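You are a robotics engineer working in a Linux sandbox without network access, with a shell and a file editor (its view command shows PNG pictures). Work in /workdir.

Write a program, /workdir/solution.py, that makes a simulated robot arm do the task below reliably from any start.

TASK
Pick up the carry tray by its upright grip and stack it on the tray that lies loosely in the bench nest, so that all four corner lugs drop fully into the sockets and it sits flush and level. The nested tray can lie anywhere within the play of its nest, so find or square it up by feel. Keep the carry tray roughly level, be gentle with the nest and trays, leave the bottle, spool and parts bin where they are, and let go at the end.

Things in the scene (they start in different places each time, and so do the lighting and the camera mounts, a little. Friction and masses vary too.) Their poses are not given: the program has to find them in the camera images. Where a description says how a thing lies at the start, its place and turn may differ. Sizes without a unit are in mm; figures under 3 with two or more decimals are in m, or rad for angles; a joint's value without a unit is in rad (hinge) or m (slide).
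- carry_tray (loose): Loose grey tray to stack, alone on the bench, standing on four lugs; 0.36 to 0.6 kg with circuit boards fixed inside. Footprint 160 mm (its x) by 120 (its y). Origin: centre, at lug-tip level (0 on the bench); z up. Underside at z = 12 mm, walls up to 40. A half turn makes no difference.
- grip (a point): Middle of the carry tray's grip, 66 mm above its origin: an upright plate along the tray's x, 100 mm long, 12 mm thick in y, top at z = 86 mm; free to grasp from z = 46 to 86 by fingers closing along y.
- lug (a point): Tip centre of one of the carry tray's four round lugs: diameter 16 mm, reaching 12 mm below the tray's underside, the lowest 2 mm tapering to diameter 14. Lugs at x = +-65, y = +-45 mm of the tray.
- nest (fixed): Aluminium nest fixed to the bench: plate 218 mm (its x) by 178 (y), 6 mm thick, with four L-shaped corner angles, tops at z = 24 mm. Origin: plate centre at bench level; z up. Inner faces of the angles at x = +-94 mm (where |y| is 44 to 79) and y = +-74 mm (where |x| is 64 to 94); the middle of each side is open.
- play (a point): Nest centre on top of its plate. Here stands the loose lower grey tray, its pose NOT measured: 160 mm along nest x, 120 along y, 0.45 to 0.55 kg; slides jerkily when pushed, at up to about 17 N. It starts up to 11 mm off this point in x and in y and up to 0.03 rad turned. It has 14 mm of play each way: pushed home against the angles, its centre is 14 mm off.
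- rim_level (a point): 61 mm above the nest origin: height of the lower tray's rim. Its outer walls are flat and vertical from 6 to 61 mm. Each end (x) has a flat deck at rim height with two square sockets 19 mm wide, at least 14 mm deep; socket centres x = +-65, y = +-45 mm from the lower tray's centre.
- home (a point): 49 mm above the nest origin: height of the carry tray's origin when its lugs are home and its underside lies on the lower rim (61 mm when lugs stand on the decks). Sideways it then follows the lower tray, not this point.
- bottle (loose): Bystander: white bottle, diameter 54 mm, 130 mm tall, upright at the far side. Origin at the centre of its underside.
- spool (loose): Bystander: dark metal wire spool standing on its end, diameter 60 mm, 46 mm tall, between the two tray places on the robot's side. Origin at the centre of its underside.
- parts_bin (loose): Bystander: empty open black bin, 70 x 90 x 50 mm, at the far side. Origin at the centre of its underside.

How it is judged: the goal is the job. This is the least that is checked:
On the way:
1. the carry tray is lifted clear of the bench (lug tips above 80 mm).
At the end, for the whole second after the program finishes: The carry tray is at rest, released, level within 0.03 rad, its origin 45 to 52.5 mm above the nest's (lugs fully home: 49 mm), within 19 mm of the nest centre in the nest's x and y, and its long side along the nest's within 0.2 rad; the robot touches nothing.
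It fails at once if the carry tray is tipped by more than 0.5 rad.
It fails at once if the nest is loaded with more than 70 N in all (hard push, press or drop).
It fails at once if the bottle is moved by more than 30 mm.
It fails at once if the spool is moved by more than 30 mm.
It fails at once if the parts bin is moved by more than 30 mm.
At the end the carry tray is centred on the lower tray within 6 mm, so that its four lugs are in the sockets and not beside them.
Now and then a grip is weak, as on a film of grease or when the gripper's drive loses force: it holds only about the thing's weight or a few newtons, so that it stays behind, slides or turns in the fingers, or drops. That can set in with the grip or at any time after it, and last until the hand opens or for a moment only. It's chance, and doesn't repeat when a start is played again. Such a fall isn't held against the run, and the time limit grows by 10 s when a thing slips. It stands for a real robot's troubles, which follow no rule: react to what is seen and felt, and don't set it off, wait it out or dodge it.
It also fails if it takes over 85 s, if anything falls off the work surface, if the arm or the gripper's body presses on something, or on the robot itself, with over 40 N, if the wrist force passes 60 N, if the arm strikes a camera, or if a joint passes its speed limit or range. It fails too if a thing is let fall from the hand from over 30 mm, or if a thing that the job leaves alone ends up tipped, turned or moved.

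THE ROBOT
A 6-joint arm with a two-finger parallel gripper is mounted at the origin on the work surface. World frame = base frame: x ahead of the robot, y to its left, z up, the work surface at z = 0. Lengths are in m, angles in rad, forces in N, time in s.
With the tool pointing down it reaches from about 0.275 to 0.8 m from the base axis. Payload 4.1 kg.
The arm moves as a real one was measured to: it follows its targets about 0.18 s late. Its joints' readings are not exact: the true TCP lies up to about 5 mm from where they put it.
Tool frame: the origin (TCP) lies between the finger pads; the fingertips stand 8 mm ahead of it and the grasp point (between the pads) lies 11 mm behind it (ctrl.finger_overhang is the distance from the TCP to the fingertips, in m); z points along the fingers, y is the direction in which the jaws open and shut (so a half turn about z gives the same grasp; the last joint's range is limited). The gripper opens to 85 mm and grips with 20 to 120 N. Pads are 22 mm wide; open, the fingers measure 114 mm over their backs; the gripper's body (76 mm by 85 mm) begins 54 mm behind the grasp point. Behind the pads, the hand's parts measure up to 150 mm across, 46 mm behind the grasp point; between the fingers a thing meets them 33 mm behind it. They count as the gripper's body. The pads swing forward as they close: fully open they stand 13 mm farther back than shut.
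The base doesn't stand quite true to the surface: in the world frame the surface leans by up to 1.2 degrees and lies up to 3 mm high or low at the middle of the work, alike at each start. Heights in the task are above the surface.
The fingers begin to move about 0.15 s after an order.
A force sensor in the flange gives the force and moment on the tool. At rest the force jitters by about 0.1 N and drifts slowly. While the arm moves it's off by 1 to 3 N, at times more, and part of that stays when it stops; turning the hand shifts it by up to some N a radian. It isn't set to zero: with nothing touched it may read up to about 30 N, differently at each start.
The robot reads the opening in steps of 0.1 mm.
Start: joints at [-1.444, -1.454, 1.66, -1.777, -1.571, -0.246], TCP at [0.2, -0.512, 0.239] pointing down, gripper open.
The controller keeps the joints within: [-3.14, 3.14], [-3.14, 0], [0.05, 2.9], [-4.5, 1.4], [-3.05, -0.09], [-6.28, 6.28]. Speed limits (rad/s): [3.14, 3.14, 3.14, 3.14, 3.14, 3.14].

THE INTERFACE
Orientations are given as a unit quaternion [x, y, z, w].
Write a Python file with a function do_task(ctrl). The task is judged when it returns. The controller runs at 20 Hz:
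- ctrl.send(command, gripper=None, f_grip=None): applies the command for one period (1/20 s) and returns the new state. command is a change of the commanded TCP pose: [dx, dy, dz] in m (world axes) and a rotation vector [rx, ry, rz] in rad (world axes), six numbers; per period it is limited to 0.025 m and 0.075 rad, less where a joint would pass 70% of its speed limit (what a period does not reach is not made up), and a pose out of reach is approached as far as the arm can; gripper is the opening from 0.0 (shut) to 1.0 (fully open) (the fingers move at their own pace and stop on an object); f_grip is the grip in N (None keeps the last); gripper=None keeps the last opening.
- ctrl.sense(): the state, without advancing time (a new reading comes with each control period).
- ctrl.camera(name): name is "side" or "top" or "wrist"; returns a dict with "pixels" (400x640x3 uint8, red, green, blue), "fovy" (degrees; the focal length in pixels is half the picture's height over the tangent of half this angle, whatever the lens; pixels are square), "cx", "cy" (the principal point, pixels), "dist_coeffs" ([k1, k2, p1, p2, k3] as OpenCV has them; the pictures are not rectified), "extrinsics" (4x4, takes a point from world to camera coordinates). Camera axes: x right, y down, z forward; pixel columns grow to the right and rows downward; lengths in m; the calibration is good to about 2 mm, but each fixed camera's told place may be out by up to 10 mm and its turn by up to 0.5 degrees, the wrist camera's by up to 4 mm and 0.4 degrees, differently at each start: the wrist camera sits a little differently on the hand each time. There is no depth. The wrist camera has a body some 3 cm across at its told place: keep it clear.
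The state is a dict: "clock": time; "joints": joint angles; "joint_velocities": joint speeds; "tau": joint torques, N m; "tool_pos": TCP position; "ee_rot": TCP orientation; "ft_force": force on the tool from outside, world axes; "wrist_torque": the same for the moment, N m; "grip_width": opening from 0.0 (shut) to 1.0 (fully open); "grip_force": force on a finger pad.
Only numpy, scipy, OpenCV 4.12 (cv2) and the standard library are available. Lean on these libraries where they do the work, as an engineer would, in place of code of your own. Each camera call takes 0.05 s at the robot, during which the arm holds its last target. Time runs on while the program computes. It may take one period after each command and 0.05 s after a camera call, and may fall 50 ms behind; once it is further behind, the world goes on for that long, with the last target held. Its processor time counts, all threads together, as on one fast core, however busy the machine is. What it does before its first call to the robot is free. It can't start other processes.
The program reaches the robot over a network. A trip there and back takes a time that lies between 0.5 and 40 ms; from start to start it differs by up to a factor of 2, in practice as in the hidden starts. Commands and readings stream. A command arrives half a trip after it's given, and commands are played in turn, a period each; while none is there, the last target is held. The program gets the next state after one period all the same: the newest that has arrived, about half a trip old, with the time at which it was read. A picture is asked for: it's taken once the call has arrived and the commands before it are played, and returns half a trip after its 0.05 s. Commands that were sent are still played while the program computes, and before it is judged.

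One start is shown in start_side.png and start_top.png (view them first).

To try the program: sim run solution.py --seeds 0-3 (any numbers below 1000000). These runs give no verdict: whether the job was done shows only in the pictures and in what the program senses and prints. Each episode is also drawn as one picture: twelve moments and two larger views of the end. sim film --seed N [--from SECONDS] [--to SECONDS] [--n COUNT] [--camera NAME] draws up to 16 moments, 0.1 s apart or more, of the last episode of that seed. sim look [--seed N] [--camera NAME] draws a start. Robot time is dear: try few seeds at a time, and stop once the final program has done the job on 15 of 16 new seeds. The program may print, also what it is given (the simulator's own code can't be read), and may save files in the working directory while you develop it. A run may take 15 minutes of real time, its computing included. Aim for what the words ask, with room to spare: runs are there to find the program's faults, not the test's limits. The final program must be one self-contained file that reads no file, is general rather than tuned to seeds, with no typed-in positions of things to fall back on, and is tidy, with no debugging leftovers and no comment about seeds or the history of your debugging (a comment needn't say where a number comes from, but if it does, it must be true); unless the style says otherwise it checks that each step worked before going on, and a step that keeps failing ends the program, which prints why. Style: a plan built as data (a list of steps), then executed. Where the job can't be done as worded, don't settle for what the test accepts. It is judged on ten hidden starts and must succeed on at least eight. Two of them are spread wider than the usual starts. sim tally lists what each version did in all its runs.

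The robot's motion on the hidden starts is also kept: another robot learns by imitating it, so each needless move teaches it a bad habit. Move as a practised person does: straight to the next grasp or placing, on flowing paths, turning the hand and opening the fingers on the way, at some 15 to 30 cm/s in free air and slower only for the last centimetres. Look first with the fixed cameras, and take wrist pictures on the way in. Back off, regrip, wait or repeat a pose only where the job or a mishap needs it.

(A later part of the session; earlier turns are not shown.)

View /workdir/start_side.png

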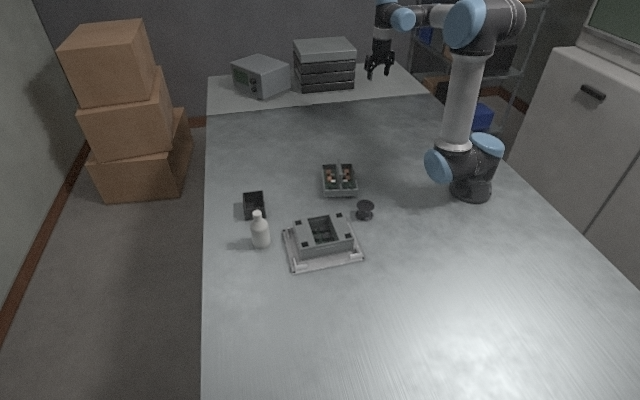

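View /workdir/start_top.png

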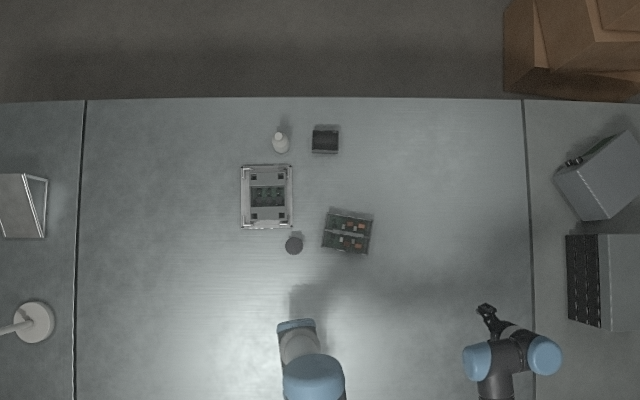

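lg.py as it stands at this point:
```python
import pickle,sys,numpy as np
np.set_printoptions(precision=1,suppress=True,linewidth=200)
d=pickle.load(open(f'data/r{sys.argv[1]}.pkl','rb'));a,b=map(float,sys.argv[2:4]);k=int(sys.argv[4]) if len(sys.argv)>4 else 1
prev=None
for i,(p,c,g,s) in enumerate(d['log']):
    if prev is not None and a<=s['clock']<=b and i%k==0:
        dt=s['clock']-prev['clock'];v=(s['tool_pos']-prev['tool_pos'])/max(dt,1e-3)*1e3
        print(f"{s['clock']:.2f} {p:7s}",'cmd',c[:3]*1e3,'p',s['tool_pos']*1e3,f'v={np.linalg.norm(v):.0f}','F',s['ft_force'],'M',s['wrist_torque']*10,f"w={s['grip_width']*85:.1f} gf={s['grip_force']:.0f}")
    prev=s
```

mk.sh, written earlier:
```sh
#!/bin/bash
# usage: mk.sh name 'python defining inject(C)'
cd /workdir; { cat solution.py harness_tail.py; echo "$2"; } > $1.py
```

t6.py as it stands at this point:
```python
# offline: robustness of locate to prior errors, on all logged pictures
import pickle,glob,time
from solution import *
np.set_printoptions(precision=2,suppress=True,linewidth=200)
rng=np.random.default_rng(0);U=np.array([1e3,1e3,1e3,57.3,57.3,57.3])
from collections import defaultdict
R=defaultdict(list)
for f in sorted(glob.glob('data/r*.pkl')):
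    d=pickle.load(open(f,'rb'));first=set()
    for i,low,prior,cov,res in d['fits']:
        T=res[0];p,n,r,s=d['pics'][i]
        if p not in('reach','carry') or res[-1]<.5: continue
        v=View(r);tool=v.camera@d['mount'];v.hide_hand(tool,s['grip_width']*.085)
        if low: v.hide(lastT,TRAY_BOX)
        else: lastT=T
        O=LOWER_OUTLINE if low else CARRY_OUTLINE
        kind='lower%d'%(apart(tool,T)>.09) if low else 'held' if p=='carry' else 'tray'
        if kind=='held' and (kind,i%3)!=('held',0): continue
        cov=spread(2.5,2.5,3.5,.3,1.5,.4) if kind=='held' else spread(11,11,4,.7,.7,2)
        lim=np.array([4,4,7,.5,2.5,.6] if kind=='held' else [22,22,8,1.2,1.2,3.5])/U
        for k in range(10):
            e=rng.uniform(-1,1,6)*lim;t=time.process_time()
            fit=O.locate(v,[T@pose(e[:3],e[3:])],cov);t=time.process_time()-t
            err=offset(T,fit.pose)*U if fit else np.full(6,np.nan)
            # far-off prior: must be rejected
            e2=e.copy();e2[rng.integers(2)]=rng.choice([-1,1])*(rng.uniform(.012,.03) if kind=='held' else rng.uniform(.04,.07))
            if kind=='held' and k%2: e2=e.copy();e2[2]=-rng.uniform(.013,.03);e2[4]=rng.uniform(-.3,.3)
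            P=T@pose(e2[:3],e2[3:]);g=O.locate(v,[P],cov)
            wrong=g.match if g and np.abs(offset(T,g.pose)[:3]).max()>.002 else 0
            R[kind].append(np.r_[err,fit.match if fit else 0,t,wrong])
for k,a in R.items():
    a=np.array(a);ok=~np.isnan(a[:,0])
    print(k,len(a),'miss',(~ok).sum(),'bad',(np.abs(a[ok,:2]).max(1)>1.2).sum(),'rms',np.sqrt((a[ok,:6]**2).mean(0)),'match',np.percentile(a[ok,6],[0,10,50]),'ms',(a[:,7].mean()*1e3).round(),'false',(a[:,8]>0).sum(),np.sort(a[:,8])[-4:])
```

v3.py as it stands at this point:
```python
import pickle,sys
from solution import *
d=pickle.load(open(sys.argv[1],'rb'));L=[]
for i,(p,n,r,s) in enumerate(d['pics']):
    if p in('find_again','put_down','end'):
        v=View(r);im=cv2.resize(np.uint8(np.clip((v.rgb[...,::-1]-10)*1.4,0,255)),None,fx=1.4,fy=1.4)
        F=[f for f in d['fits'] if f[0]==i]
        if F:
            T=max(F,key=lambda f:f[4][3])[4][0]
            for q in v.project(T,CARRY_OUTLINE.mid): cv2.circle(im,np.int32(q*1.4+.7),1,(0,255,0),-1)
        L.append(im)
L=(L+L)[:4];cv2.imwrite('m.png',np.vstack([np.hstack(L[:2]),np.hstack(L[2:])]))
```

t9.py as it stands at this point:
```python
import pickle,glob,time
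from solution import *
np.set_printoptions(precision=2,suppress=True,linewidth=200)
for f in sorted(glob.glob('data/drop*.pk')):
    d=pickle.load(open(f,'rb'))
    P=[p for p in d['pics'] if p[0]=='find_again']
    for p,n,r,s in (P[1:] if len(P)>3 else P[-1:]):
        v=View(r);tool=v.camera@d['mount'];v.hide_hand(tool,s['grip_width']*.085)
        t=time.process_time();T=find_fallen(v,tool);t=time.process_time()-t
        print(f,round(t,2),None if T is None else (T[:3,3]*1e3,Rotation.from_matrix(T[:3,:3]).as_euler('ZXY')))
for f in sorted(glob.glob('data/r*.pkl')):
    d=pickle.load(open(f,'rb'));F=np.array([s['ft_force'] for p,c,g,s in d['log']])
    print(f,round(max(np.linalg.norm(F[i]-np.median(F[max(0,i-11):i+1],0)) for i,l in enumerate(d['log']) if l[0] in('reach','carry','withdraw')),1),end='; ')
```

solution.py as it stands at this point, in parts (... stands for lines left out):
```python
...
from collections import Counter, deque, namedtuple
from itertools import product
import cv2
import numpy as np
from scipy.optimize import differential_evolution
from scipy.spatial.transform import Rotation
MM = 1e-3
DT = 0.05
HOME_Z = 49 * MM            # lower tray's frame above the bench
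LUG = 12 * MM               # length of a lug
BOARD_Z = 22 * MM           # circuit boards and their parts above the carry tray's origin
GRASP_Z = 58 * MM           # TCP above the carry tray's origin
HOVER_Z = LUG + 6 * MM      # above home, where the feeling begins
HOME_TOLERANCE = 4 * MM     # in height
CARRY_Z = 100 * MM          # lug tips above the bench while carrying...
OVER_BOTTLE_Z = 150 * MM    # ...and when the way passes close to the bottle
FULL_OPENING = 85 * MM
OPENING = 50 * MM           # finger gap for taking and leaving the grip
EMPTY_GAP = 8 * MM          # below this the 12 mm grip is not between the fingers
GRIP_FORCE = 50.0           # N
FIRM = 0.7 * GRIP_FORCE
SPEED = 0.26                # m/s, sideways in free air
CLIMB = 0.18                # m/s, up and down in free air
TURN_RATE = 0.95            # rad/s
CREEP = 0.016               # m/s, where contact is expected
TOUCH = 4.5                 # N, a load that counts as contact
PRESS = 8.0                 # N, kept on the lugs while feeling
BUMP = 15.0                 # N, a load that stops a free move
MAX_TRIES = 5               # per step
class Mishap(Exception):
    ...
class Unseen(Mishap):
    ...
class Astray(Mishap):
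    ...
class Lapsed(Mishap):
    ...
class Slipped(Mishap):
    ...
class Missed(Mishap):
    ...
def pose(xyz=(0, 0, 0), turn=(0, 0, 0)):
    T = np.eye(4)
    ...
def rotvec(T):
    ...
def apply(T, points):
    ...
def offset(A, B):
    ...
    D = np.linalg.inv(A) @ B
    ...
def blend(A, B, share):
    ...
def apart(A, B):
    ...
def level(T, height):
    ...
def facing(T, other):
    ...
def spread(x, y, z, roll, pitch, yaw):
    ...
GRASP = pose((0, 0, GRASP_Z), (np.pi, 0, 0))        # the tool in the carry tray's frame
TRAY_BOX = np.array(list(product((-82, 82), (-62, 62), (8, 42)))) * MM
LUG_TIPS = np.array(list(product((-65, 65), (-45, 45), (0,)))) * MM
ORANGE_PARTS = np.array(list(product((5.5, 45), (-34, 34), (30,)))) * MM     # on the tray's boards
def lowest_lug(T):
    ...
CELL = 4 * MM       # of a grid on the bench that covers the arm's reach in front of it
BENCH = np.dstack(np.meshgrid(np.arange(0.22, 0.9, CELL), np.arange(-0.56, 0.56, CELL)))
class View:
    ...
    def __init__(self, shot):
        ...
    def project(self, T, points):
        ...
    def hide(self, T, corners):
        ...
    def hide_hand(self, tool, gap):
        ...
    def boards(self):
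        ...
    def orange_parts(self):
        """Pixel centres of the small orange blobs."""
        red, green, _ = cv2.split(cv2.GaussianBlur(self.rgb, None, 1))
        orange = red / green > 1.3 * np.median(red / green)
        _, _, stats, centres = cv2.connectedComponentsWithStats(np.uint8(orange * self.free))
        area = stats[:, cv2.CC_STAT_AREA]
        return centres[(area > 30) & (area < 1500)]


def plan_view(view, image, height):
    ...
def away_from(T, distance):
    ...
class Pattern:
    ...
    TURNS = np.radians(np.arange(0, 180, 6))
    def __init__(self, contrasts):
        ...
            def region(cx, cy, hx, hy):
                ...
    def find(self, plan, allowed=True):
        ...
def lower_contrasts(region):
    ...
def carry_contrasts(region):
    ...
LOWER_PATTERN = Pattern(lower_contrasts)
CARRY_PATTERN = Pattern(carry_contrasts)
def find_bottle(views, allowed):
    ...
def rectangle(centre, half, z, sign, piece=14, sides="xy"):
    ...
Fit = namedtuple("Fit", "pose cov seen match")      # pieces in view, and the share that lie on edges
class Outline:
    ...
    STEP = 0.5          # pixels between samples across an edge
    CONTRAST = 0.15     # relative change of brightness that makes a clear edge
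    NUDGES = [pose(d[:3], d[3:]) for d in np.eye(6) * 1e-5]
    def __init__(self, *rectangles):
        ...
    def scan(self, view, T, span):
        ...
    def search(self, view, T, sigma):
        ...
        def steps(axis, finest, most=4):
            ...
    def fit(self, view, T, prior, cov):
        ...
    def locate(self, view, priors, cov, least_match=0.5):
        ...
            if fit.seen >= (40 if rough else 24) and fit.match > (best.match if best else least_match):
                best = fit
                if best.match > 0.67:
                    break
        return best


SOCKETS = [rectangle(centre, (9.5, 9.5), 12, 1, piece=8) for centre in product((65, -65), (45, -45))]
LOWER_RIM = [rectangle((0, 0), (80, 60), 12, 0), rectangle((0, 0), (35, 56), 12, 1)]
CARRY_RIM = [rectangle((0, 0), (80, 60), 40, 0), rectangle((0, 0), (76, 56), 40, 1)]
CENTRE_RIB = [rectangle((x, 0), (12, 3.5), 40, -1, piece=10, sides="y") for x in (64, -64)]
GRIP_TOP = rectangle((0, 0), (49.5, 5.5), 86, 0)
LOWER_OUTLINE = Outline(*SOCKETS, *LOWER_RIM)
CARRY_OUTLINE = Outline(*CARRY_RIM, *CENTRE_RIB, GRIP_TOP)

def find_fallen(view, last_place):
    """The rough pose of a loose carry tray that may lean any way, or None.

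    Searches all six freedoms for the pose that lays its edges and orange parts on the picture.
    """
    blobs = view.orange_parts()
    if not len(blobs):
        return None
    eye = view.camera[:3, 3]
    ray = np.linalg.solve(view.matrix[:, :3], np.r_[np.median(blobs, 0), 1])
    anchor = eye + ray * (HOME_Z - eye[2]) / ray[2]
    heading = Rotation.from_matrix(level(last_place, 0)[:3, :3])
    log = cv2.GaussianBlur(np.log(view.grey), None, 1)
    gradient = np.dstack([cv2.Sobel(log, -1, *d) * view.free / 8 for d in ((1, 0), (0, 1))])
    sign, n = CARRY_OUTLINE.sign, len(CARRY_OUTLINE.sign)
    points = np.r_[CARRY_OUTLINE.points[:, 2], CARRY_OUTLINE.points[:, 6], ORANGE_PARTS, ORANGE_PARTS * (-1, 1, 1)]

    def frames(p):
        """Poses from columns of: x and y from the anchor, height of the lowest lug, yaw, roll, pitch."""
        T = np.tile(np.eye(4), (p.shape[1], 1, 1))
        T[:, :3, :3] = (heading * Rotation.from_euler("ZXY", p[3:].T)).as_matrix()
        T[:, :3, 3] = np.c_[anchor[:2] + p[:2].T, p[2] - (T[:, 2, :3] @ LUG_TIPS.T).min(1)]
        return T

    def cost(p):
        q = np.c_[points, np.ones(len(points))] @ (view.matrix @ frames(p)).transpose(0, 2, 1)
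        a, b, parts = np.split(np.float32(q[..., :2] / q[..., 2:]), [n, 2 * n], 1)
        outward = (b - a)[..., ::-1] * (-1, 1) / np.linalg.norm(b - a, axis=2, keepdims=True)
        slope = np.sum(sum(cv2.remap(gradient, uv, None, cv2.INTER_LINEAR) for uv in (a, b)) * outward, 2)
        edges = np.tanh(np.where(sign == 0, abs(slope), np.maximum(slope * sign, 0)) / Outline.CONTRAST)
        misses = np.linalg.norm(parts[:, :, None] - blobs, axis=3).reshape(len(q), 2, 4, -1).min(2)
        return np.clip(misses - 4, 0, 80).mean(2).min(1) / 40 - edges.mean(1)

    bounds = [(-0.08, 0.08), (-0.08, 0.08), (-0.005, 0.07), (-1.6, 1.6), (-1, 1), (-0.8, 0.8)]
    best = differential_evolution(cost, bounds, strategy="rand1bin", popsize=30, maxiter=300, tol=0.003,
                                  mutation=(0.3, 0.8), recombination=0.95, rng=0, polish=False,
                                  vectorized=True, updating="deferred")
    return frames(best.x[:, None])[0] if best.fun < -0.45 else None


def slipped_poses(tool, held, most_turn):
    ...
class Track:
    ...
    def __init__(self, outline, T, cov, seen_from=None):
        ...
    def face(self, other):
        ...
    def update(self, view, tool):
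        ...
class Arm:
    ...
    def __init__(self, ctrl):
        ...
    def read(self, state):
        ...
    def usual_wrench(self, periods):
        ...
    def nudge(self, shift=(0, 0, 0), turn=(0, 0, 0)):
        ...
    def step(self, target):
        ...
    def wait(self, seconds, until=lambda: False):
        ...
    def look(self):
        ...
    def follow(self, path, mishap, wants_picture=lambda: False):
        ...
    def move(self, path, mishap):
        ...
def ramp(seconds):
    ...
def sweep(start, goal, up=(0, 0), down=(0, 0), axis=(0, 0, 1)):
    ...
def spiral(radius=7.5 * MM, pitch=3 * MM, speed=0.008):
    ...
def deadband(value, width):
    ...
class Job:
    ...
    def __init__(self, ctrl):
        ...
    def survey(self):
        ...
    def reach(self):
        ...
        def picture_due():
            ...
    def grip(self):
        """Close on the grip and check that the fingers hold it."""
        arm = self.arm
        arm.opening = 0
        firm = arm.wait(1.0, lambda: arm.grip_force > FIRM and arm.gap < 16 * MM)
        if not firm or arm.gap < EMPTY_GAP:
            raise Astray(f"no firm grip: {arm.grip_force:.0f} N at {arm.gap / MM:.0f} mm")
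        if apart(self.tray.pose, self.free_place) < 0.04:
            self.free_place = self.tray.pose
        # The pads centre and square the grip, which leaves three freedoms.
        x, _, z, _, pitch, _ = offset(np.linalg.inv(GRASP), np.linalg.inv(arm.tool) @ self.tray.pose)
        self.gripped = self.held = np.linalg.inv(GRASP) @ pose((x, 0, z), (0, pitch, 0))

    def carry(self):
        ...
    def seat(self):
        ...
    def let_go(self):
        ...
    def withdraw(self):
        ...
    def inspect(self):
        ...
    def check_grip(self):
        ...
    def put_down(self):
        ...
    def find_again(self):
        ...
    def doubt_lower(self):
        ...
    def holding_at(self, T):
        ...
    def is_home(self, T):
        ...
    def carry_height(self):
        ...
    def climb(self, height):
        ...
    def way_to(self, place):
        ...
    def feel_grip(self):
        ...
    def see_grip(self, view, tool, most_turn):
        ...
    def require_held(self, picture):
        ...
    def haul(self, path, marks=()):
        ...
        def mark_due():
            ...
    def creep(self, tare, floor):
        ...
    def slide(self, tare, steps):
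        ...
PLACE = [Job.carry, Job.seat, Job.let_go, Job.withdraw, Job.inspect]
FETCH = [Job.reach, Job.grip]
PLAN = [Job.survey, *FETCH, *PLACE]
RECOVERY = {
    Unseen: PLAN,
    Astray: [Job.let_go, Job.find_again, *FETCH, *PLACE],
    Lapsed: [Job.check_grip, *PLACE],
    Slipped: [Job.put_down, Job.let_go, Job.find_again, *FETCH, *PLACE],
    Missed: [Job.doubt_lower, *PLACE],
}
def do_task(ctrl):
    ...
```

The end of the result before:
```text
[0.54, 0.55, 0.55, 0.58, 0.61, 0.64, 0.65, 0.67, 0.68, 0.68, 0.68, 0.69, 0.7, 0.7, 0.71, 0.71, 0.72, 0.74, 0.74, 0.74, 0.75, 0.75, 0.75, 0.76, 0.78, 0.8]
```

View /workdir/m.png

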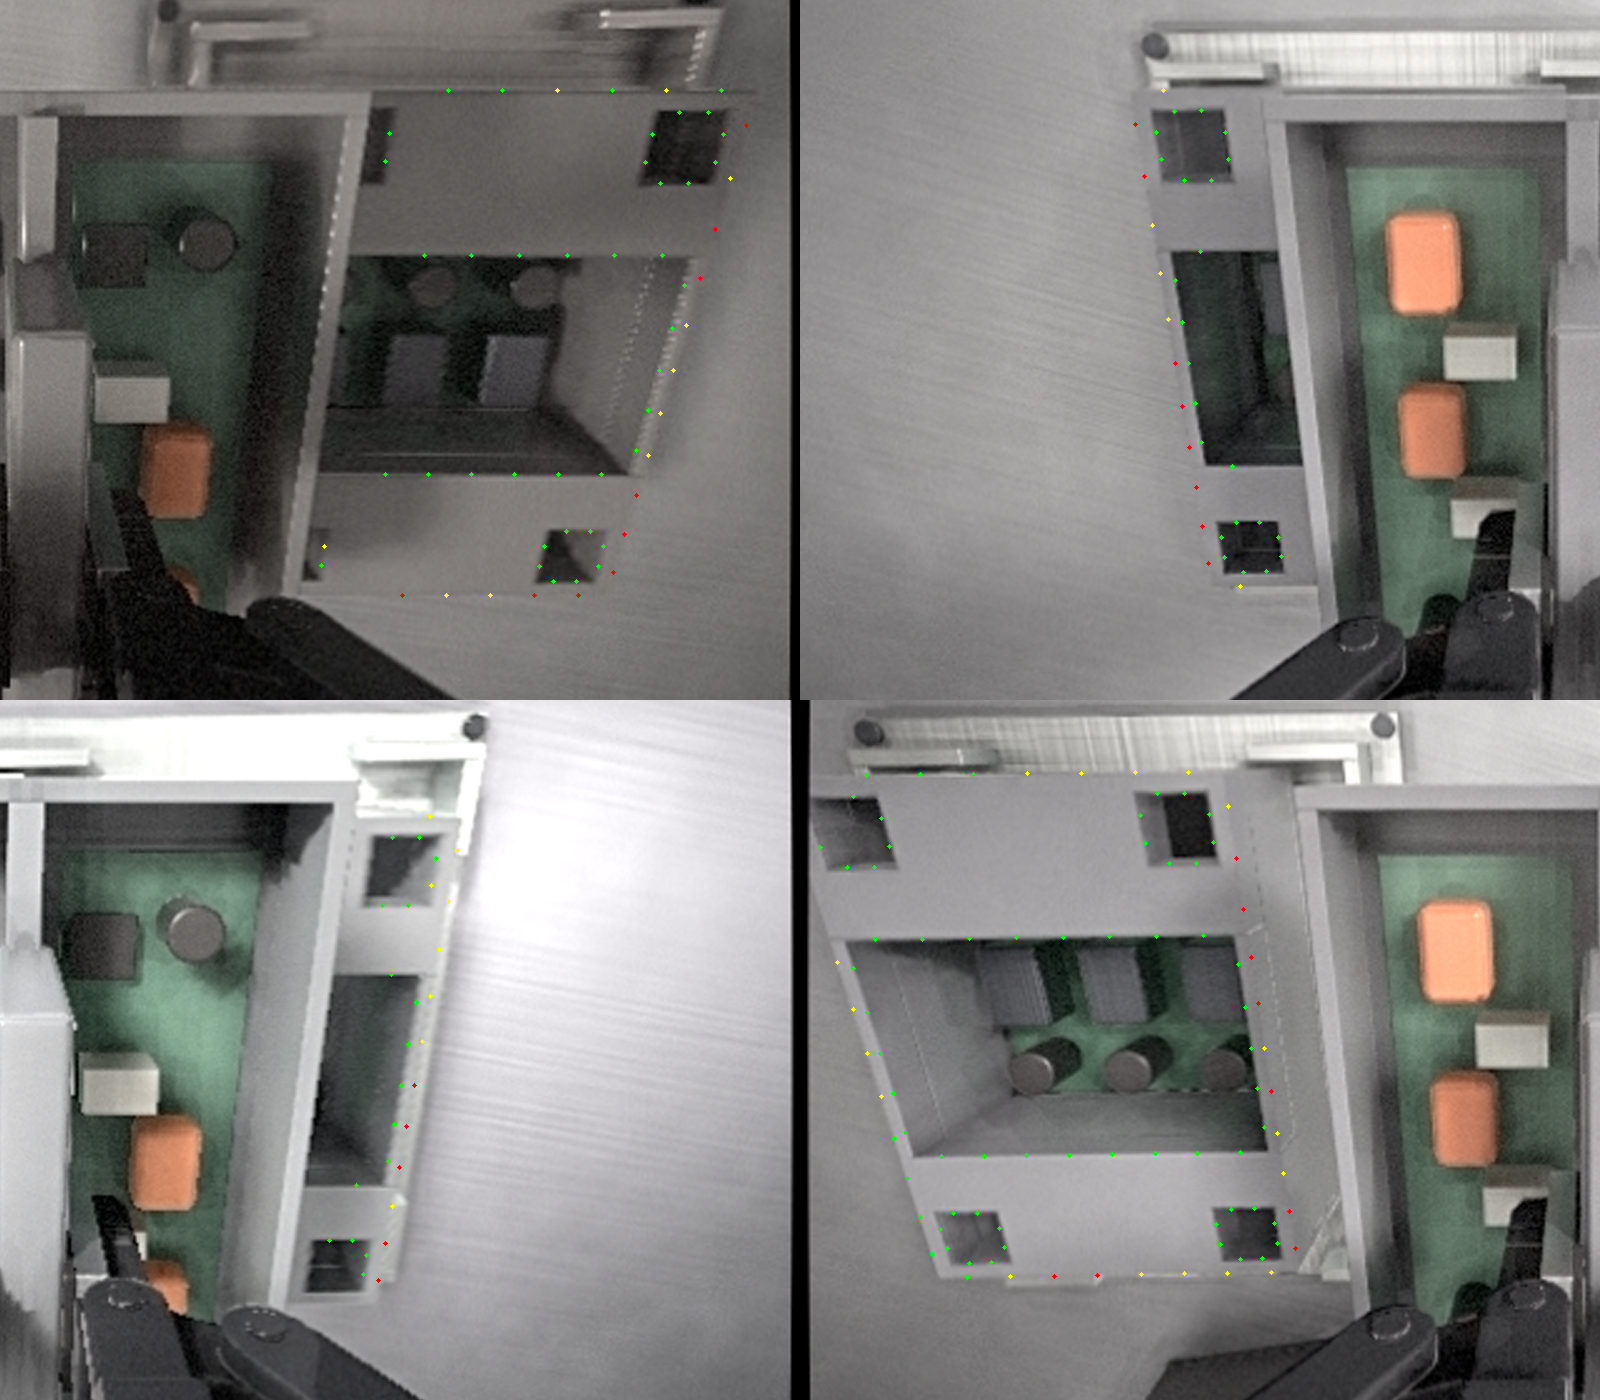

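```bash
cd /workdir; sed -i 's/12, 1, piece=8)/12, 1, piece=5)/; s/rectangle((0, 0), (80, 60), 12, 0)/rectangle((0, 0), (80, 60), 12, 0, piece=36)/' solution.py
sed -i 's/or res\[-1\]<.5: continue/or res[-1]<.5 or (len(res)==4 and res[2]<24): continue/; s/range(10):/range(4):/' t6.py; python3 t6.py
I=$(cat inj.py)
./mk.sh fa "$I
GRASP=pose((0.025,0,GRASP_Z),(np.pi,0,0))
def inject(C): loosen(C,lambda J:dist(J)<.3,2,12.2,True)"
./mk.sh fb "$I
def inject(C): loosen(C,lambda J:dist(J)<.075,2,12.6)"
./mk.sh fc "$I
def find_bottle(*a): return None"
sim run fa.py --seeds 4; sim run fb.py --seeds 2; sim run fc.py --seeds 7
```

```text
tray 124 miss 2 bad 2 rms [0.5  0.13 0.17 0.23 0.17 0.03] match [0.59 0.61 0.68] ms 32.0 false 4 [0.5  0.5  0.54 0.59]
held 64 miss 0 bad 0 rms [0.2  0.07 0.17 0.19 0.28 0.03] match [0.67 0.72 0.77] ms 11.0 false 16 [0.59 0.6  0.63 0.64]
lower1 60 miss 2 bad 2 rms [0.19 0.9  0.38 0.27 0.18 0.14] match [0.61 0.67 0.76] ms 25.0 false 0 [0. 0. 0. 0.]
lower0 44 miss 40 bad 0 rms [0.24 0.45 0.99 0.42 0.07 0.03] match [0.72 0.72 0.73] ms 25.0 false 0 [0. 0. 0. 0.]
seed 4: ran (26.1 s, 1.93 s of it while the program computed)
  peaks (forces smoothed over 0.04 s; joint_speed as a share of its limit): {'wrist_N': 16.18, 'joint_speed': 0.45}
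  printed:
    inject at 5.4583
    carry: the grip fell to 0 N
    check_grip: the carry tray has left the fingers
    carry: bumped into something
    find_again: the carry tray is not found
    The carry tray is stacked.
    data/r0370.pkl reach@0.5 grip@3.6 carry@4.1 check_grip@5.7 let_go@6.1 find_again@6.4 reach@8.7 grip@10.2 carry@10.6 put_down@11.1 let_go@11.7 find_again@11.9 reach@17.5 grip@19.0 carry@19.4 seat@21.3 let_go@23.0 withdraw@23.3
    seat: lateral before contact 0.7, max lateral 2.9, max z 9.5, first contact 0.2 mm above the end bottle [0.82 0.1 ] 0.1
    2.83 reach tray  [ 623.09 -105.18    0.24    0.79   -0.15 -153.62] 100 0.64 d=122
    3.09 reach tray  [ 622.6  -105.38    0.13    0.92   -0.3  -153.65] 100 0.66 d=61
    4.61 carry held  [ 0.7   1.13  0.01 -0.01 -0.01  0.11] 40 0.71 d=24
    6.62 find_again tray  [ 622.08 -106.57   23.25    0.83   -0.39 -153.54] 43 0.00 d=229
    8.18 find_again tray  [570.4  102.37  14.92  11.15  -5.5  157.24] 100 0.42 d=53
    9.17 reach tray  [572.89 104.57  11.11   9.92  -0.73 156.77] 100 0.46 d=36
    9.58 reach tray  [571.87 106.61   0.9   11.79  -0.37 156.39] 100 0.56 d=7
    11.30 put_down held  [  1.82  -2.14 -17.88  -0.25  -4.72  -1.7 ] 44 0.54 d=26
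    12.12 find_again tray  [572.11 106.67 -18.36  10.15  -4.05 153.6 ] 62 0.42 d=27
    15.64 find_again tray  [574.3  111.33  -5.6   10.72  -1.39 155.69] 100 0.50 d=6
    17.00 find_again tray  [579.81 117.86  -4.02   0.2    0.71 155.86] 100 0.59 d=95
    18.05 reach tray  [579.25 117.7   -4.21   0.27   0.58 155.91] 100 0.61 d=59
    18.37 reach tray  [578.29 117.12  -3.82   0.4    0.32 155.95] 100 0.62 d=18
    19.93 carry held  [ 0.12  1.32  0.46  0.13 -0.27  0.29] 40 0.78 d=25
    20.50 carry held  [ 0.11  1.25  0.43  0.   -0.28  0.28] 40 0.88 d=25
    20.50 carry lower [559.61 320.82  43.97   0.83   0.16 162.9 ] 72 0.73 d=146
    20.81 carry held  [ 0.25  1.27  0.22 -0.04 -0.52  0.21] 40 0.85 d=25
    20.81 carry lower [558.86 320.36  44.12   0.84   0.13 162.94] 50 0.65 d=70
    22.98 seat held  [ 0.22  0.99  0.5  -0.08 -0.3   0.4 ] 40 0.92 d=25
    24.43 inspect tray  [558.63 321.34  43.04   0.16   0.16 163.02] 74 0.72 d=26
seed 4 drawn, picture: /workdir/pics/film_36_4.png
1 run
seed 2: ran (19.16 s, 0.35 s of it while the program computed)
  peaks (forces smoothed over 0.04 s; joint_speed as a share of its limit): {'wrist_N': 14.35, 'joint_speed': 0.4}
  printed:
    inject at 6.3167
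    carry: the grip fell to 0 N
    check_grip: the carry tray has moved in the fingers
    The carry tray is stacked.
    data/r8695.pkl reach@0.5 grip@3.4 carry@3.9 check_grip@6.6 put_down@6.7 let_go@9.3 find_again@9.6 reach@9.9 grip@10.8 carry@11.3 seat@14.4 let_go@16.1 withdraw@16.4
    seat: lateral before contact 0.9, max lateral 3.1, max z 9.1, first contact 0.2 mm above the end bottle [0.85 0.06] 0.1
    2.59 reach tray  [ 520.25  -89.26    1.15    0.32   -0.38 -126.42] 100 0.81 d=98
    2.86 reach tray  [ 519.07  -89.57    1.39    0.42   -0.48 -126.4 ] 100 0.77 d=35
    4.38 carry held  [ 2.09  0.39  0.77 -0.24 -0.4   0.04] 51 0.75 d=3
    5.89 carry held  [ 1.63  0.47  1.19  0.06  0.49 -0.11] 51 0.76 d=2
    5.89 carry lower [651.13 231.19  47.62   0.38   0.04 162.82] 51 0.77 d=135
    6.27 carry held  [ 1.56  0.45  1.17  0.04  0.57 -0.05] 51 0.76 d=2
    6.27 carry lower [649.64 230.78  47.64   0.52   0.03 162.97] 37 0.80 d=77
    6.68 check_grip tray  [647.32 218.12  59.54   0.71   0.3  162.6 ] 59 0.75 d=2
    6.94 put_down held  [  0.74   0.82 -31.27   0.1    0.59  -0.42] 59 0.75 d=2
    9.81 find_again tray  [649.91 230.8   59.22   0.84   0.2  162.94] 73 0.72 d=2
    11.77 carry held  [-0.49  0.43  0.11  0.    0.25 -0.06] 51 0.80 d=1
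    12.98 carry held  [-0.57  0.41  0.16  0.05  0.3  -0.07] 51 0.70 d=0
    12.98 carry lower [652.38 234.97  48.26   0.53   0.08 162.98] 69 0.78 d=154
    13.85 carry held  [-0.56  0.32  0.3  -0.06  0.35 -0.03] 51 0.78 d=1
    13.85 carry lower [651.15 235.72  47.72   0.62   0.07 162.97] 35 0.66 d=70
    14.17 carry held  [-0.46  0.4   0.06  0.02  0.23 -0.03] 51 0.81 d=1
    14.17 carry lower [651.15 235.72  47.72   0.62   0.07 162.97] 0 0.00 d=10
    16.03 seat held  [-0.86  0.46  0.05  0.08  0.52 -0.03] 51 0.73 d=1
    17.49 inspect tray  [651.23 236.32  46.8    0.92   0.17 162.95] 81 0.75 d=2
seed 2 drawn, picture: /workdir/pics/film_37_2.png
1 run
seed 7: ran (12.58 s, 0.24 s of it while the program computed)
  peaks (forces smoothed over 0.04 s; joint_speed as a share of its limit): {'wrist_N': 7.17, 'joint_speed': 0.2}
  printed:
    The carry tray is stacked.
    data/r7684.pkl reach@0.5 grip@4.4 carry@4.8 seat@7.8 let_go@9.5 withdraw@9.8
    seat: lateral before contact 1.8, max lateral 2.9, max z 13.3, first contact 0.1 mm above the end bottle None 0.15
    3.54 reach tray  [587.19 178.85  -0.78  -0.49   0.84  11.9 ] 100 0.64 d=103
    3.81 reach tray  [586.73 178.79  -0.57  -0.53   0.58  11.87] 97 0.62 d=39
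    5.33 carry held  [0.2  2.45 0.82 0.09 0.16 0.22] 51 0.73 d=2
    6.74 carry held  [0.36 2.4  0.75 0.11 0.01 0.24] 51 0.81 d=2
    6.74 carry lower [ 488.35 -129.2    53.47   -0.39   -0.21  -11.68] 43 0.74 d=125
    6.96 carry held  [0.32 2.36 0.79 0.04 0.06 0.25] 51 0.84 d=2
    6.96 carry lower [ 489.01 -129.29   53.87   -0.37   -0.19  -11.66] 19 0.69 d=74
    7.33 carry held  [ 0.38  2.41  0.67  0.07 -0.04  0.23] 51 0.80 d=2
    7.33 carry lower [ 488.35 -129.2    53.47   -0.39   -0.21  -11.68] 0 0.00 d=7
    9.44 seat held  [0.01 2.37 0.55 0.18 0.14 0.21] 51 0.80 d=2
    10.91 inspect tray  [ 487.72 -128.42   52.79   -0.22    0.16  -11.76] 80 0.65 d=2
seed 7 drawn, picture: /workdir/pics/film_38_7.png
1 run
```

```bash
cd /workdir; cp data/r0370.pkl data/drop6.pk; sed -i "s/if p in('find_again','put_down','end'):/if p in('find_again','put_down','reach') and 8<s['clock']<17.5:/; s/L=(L+L)\[:4\].*/L=[l[60:500,150:750] for l in L];L=(L+L)[:9];cv2.imwrite('m.png',np.vstack([np.hstack(L[i:i+3]) for i in (0,3,6)]))/" v3.py; python3 v3.py data/drop6.pk; python3 lg.py 0370 10.2 11.4 2
```

View /workdir/m.png

```text
10.28 grip    cmd [0. 0. 0.] p [554.2 127.4  59.8] v=27 F [-7.5  2.9 -3.5] M [4.2 1.3 0. ] w=50.1 gf=0
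10.38 grip    cmd [0. 0. 0.] p [554.1 127.4  58.5] v=10 F [-7.3  3.  -3.4] M [ 4.2  1.2 -0.1] w=38.0 gf=0
10.48 grip    cmd [0. 0. 0.] p [554.1 127.2  58.2] v=3 F [-8.4  0.6 -0.4] M [-2.5  3.9 -0.1] w=23.1 gf=1
10.58 grip    cmd [0. 0. 0.] p [555.  127.7  59.1] v=23 F [-8.1  6.6 12.9] M [16.4  4.4 -2. ] w=15.8 gf=47
10.68 carry   cmd [1.2 0.6 1.4] p [555.  127.8  59.2] v=0 F [-7.6  6.4 11.8] M [16.2  2.2 -1.5] w=15.7 gf=47
10.78 carry   cmd [0. 0. 0.] p [555.3 128.1  59.6] v=8 F [-7.7  6.7  8.9] M [18.1  2.5 -1.4] w=15.4 gf=46
10.88 carry   cmd [0. 0. 0.] p [555.6 128.3  60. ] v=4 F [-8.   6.8  7.5] M [18.   3.2 -1.1] w=15.2 gf=46
10.98 carry   cmd [0. 0. 0.] p [555.7 128.4  60.1] v=2 F [-7.8  6.8  6.8] M [17.8  3.7 -1. ] w=15.0 gf=46
11.08 put_down cmd [0. 0. 0.] p [555.7 128.4  60.2] v=1 F [-8.1  6.9  6.9] M [17.6  4.  -1. ] w=15.0 gf=46
11.18 put_down cmd [0. 0. 0.] p [555.7 128.4  60.2] v=0 F [-7.9  6.6  6.8] M [17.3  4.2 -1.1] w=15.0 gf=46
```

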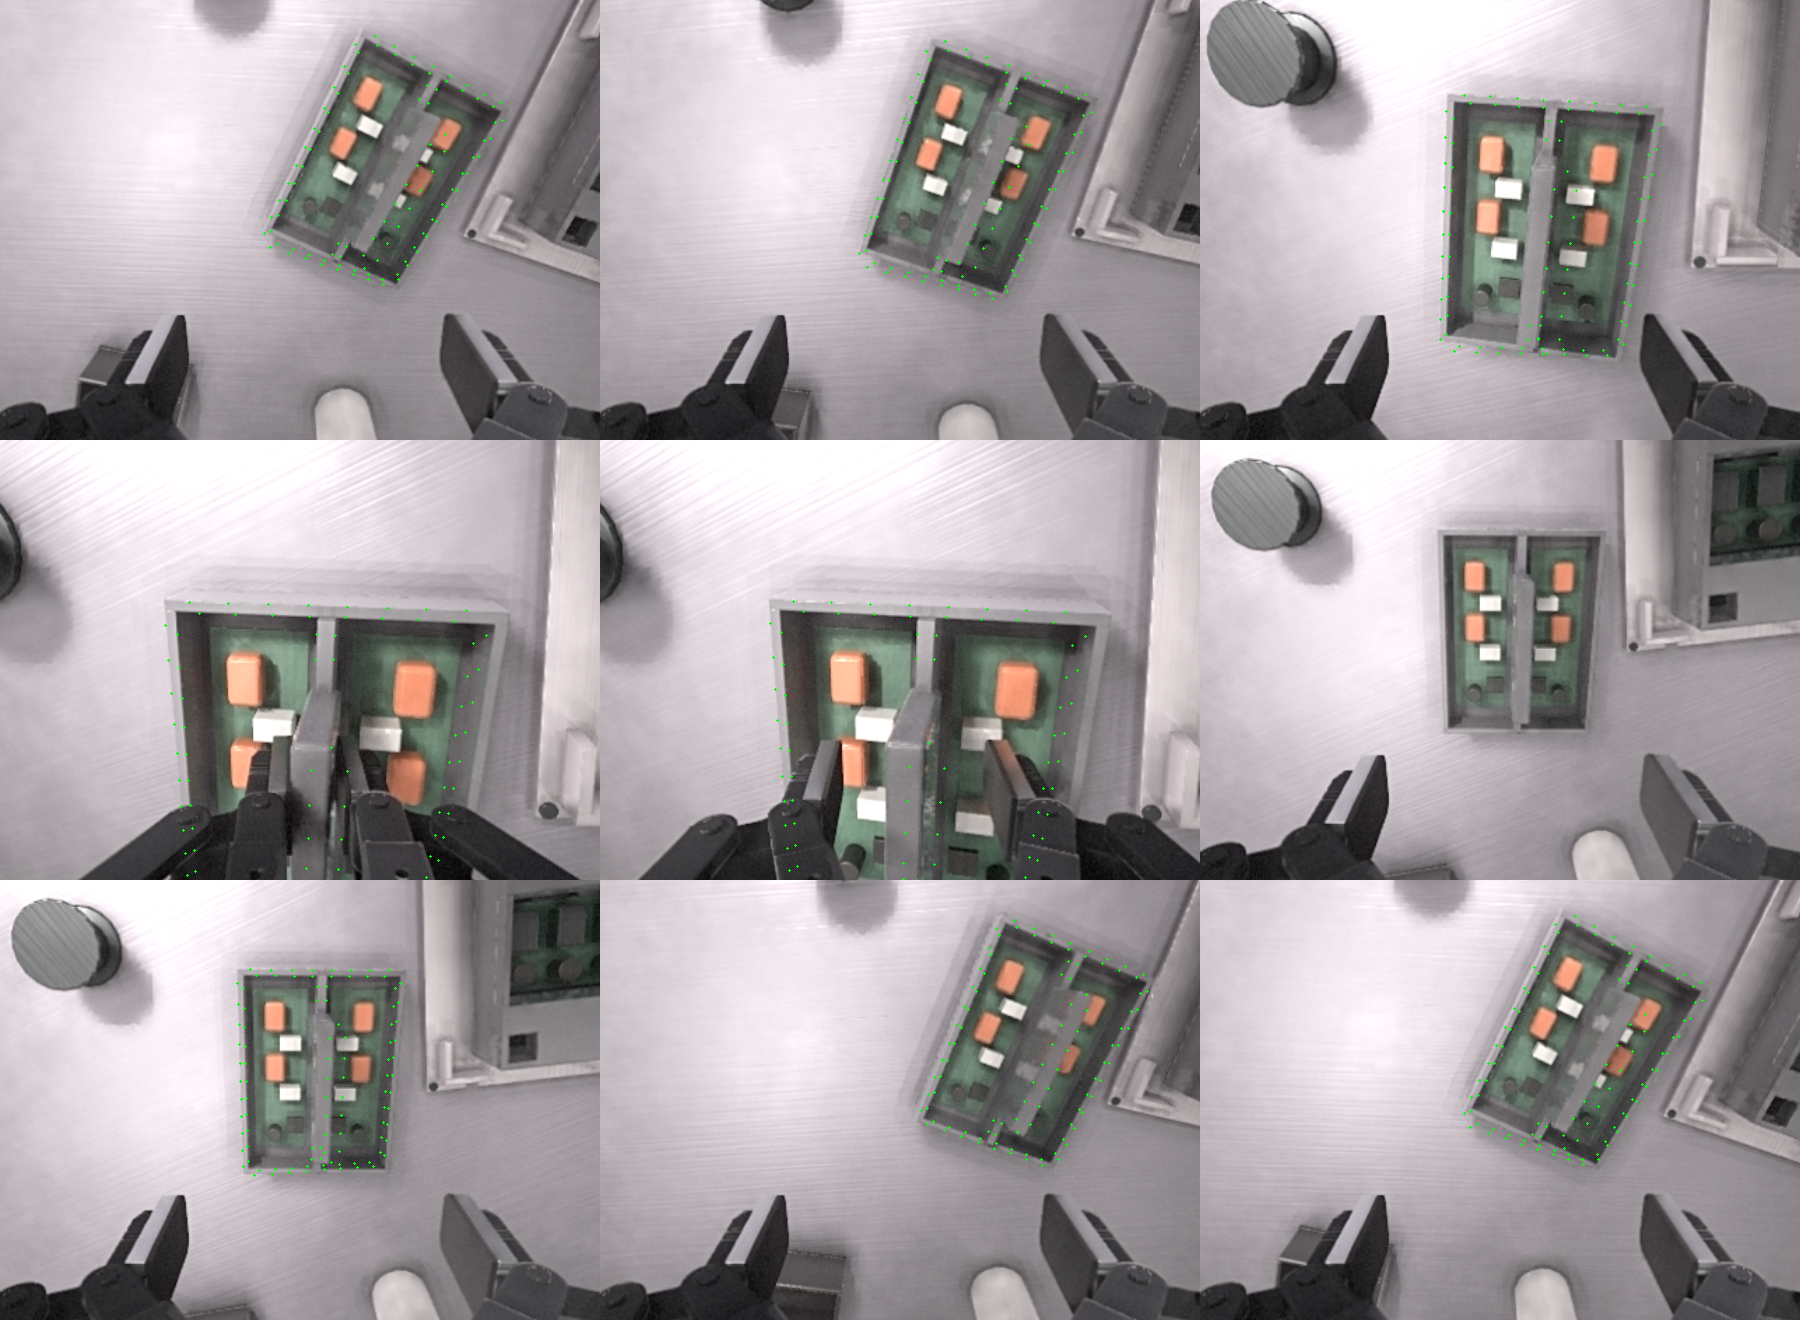

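```bash
cd /workdir; cat > t12.py <<'E'
import pickle,glob,time,solution
from solution import *
np.set_printoptions(precision=2,suppress=True,linewidth=200)
de=solution.differential_evolution
d=pickle.load(open('data/drop6.pk','rb'))
P=[p for p in d['pics'] if p[0]=='find_again' and p[3]['tool_pos'][2]>.2]
for p,n,r,s in P:
    v=View(r);tool=v.camera@d['mount'];v.hide_hand(tool,s['grip_width']*.085)
    print(s['clock'],v.orange_parts().round().tolist(),np.linalg.norm(s['joint_velocities']))
    for seed in range(4):
        def de2(*a,**k):
            k['rng']=seed;r=de(*a,**k);print('  ',round(r.fun,3),r.nit,r.x,end=' ');return r
        solution.differential_evolution=de2
        T=find_fallen(v,tool);print(None if T is None else T[:3,3]*1e3)
E
python3 t12.py
```

```text
8.1833 [[369.0, 110.0], [425.0, 139.0], [352.0, 145.0], [406.0, 171.0]] 0.004610126000294616
   -0.634 134 [ 0.03 -0.   -0.   -0.44  0.01  0.  ] [575.66 113.17  -4.54]
   -0.634 161 [ 0.03 -0.   -0.   -0.44  0.    0.  ] [575.86 113.35  -4.31]
   -0.634 138 [ 0.03 -0.   -0.   -0.44 -0.    0.  ] [576.18 113.54  -4.73]
   -0.634 133 [ 0.03 -0.   -0.   -0.44  0.    0.01] [576.31 113.37  -4.51]
14.8833 [[303.0, 140.0], [367.0, 140.0], [304.0, 176.0], [364.0, 177.0], [628.0, 360.0]] 0.004654123254089568
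   -0.256 125 [-0.   -0.03 -0.   -0.   -0.01  0.01] None
   -0.256 128 [-0.   -0.03 -0.   -0.   -0.01  0.01] None
   -0.256 119 [ 0.   -0.03 -0.   -0.01 -0.01  0.01] None
   -0.256 123 [-0.   -0.03 -0.   -0.   -0.01  0.01] None
15.6417 [[303.0, 140.0], [367.0, 140.0], [304.0, 176.0], [364.0, 177.0], [628.0, 360.0]] 0.005604134824097635
   -0.255 113 [ 0.   -0.03 -0.   -0.   -0.01  0.01] None
   -0.255 118 [ 0.   -0.03 -0.   -0.   -0.01  0.  ] None
   -0.255 126 [ 0.   -0.03 -0.   -0.   -0.01  0.  ] None
   -0.255 120 [ 0.   -0.03 -0.   -0.   -0.01  0.01] None
17.0 [[399.0, 112.0], [460.0, 136.0], [383.0, 148.0], [442.0, 171.0]] 0.003945557259338599
   -0.645 136 [ 0.03 -0.   -0.   -0.36  0.    0.01] [580.04 118.42  -3.26]
   -0.646 118 [ 0.03 -0.   -0.   -0.36 -0.    0.02] [580.42 118.48  -3.6 ]
   -0.646 117 [ 0.03 -0.   -0.   -0.36 -0.    0.02] [580.29 118.48  -3.49]
   -0.646 114 [ 0.03 -0.   -0.   -0.36 -0.    0.02] [580.31 118.66  -3.99]
```

```bash
cd /workdir; python3 - <<'E'
s=open('solution.py').read()
def rep(a,b):
    global s
    assert s.count(a)==1,(a,s.count(a));s=s.replace(a,b)
def cut(a,b,new):
    global s
    i=s.index(a);j=s.index(b,i);s=s[:i]+new+s[j:]
rep('''        """Pixel centres of the small orange blobs."""''','''        """Pixel centres of the largest group of small orange blobs."""''')
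rep('''        return centres[(area > 30) & (area < 1500)]
''','''        blobs = centres[(area > 30) & (area < 1500)]
        near = np.linalg.norm(blobs[:, None] - blobs, axis=2) < 130
        return blobs[max(near, key=sum, default=[])]
''')
cut("    bounds = [(-0.08",'    return frames(best','''    flat = [(-0.08, 0.08), (-0.08, 0.08), (-0.01, 0.01), (-1.6, 1.6), (-0.03, 0.03), (-0.03, 0.03)]
    leaning = [(-0.08, 0.08), (-0.08, 0.08), (-0.01, 0.07), (-1.6, 1.6), (-1, 1), (-0.8, 0.8)]
    rng = np.random.default_rng(0)
    best = min((differential_evolution(cost, bounds, strategy="rand1bin", popsize=25, maxiter=250, tol=0.005,
                                       mutation=(0.3, 0.8), recombination=0.95, rng=rng, polish=False,
                                       vectorized=True, updating="deferred")
                for bounds in (flat, leaning, leaning)), key=lambda result: result.fun)
''')
rep("arm.gap < 16 * MM","arm.gap < 13.5 * MM")
open('solution.py','w').write(s)
E
cat > t9.py <<'E'
import pickle,glob,time
from solution import *
np.set_printoptions(precision=1,suppress=True,linewidth=200)
rng=np.random.default_rng(1)
for f in sorted(glob.glob('data/drop*.pk'))+['data/r8078.pkl','data/r6138.pkl','data/r4567.pkl']:
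    d=pickle.load(open(f,'rb'))
    P=[p for p in d['pics'] if p[0]=='find_again' and p[3]['tool_pos'][2]>.2]
    for p,n,r,s in P[::2]:
        v=View(r);tool=v.camera@d['mount'];v.hide_hand(tool,s['grip_width']*.085);R=[];M=[]
        for k in range(5):
            t=time.process_time();T=find_fallen(v,tool@pose(turn=(0,0,rng.uniform(-.5,.5))));t=time.process_time()-t
            fit=T is not None and CARRY_OUTLINE.locate(v,[T],spread(4,4,5,3,3,2))
            R.append(np.full(5,np.nan) if T is None else np.r_[T[:3,3]*1e3,T[:2,2]*57]);M.append(np.linalg.norm(fit.pose[:3,3]-T[:3,3])*1e3 if fit else np.nan)
        print(f,round(t,2),np.median(R,0),'range',np.ptp(R,axis=0),'refit moves',np.array(M))
v.rgb[:]=100;print(v.orange_parts(),find_fallen(v,tool))
E
OMP_NUM_THREADS=1 OPENBLAS_NUM_THREADS=1 python3 t9.py
```

```text
data/drop1.pk 1.13 [546.7 118.   37.3  -4.6 -37.2] range [0.5 0.1 0.7 0.6 0.1] refit moves [1.3 1.5 1.6 1.2 1.2]
data/drop1.pk 1.57 [546.4 119.3  38.   -5.9 -38.1] range [ 3.3 17.6 18.5  0.3  9.7] refit moves [nan nan nan nan nan]
data/drop1.pk 1.63 [546.  115.9  35.9  -5.7 -36. ] range [0.4 0.1 1.  0.2 0.1] refit moves [nan nan nan nan nan]
data/drop1.pk 1.34 [546.4 118.3  36.1  -5.6 -37.7] range [0.2 0.1 0.9 0.3 0.2] refit moves [nan nan nan nan nan]
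data/drop2.pk 0.69 [592.5 -16.7   1.4  -1.2   0.5] range [0.3 0.2 0.5 0.4 0.2] refit moves [1.3 1.3 1.5 1.4 1.1]
data/drop4.pk 1.43 [632.5 148.7  34.2 -12.2 -37.1] range [0.3 0.1 1.  0.3 0.2] refit moves [0.8 0.9 1.4 1.3 1. ]
data/drop5.pk 0.69 [ 618.  -115.1    8.6   -0.4   15.3] range [0.4 0.2 0.6 0.5 0.3] refit moves [4.  4.2 4.5 4.1 4.2]
data/drop6.pk 1.11 [577.5 112.5  -8.1   1.3  -0.2] range [0.4 1.2 1.3 1.2 1.5] refit moves [3.9 5.2 4.  4.4 4.7]
data/drop6.pk 0.97 [577.7 116.3  -8.5   0.9   0.7] range [0.7 0.4 0.7 0.3 0.5] refit moves [4.8 4.6 4.4 5.  4.7]
data/r8078.pkl 0.85 [ 507.9 -272.5   -1.6    1.     1.3] range [0.3 0.6 1.  0.4 0.6] refit moves [4.9 4.7 4.6 4.4 5.4]
data/r6138.pkl 1.54 [ 617.3 -168.2   58.3   -4.1    9.3] range [0.2 0.3 0.2 0.3 0.4] refit moves [1.1 1.1 1.  1.  1. ]
data/r4567.pkl 1.01 [552.4 121.2  34.3  -3.6 -33.1] range [0.5 0.3 0.9 0.7 0.2] refit moves [0.9 1.  0.7 0.7 1.2]
[] None
```

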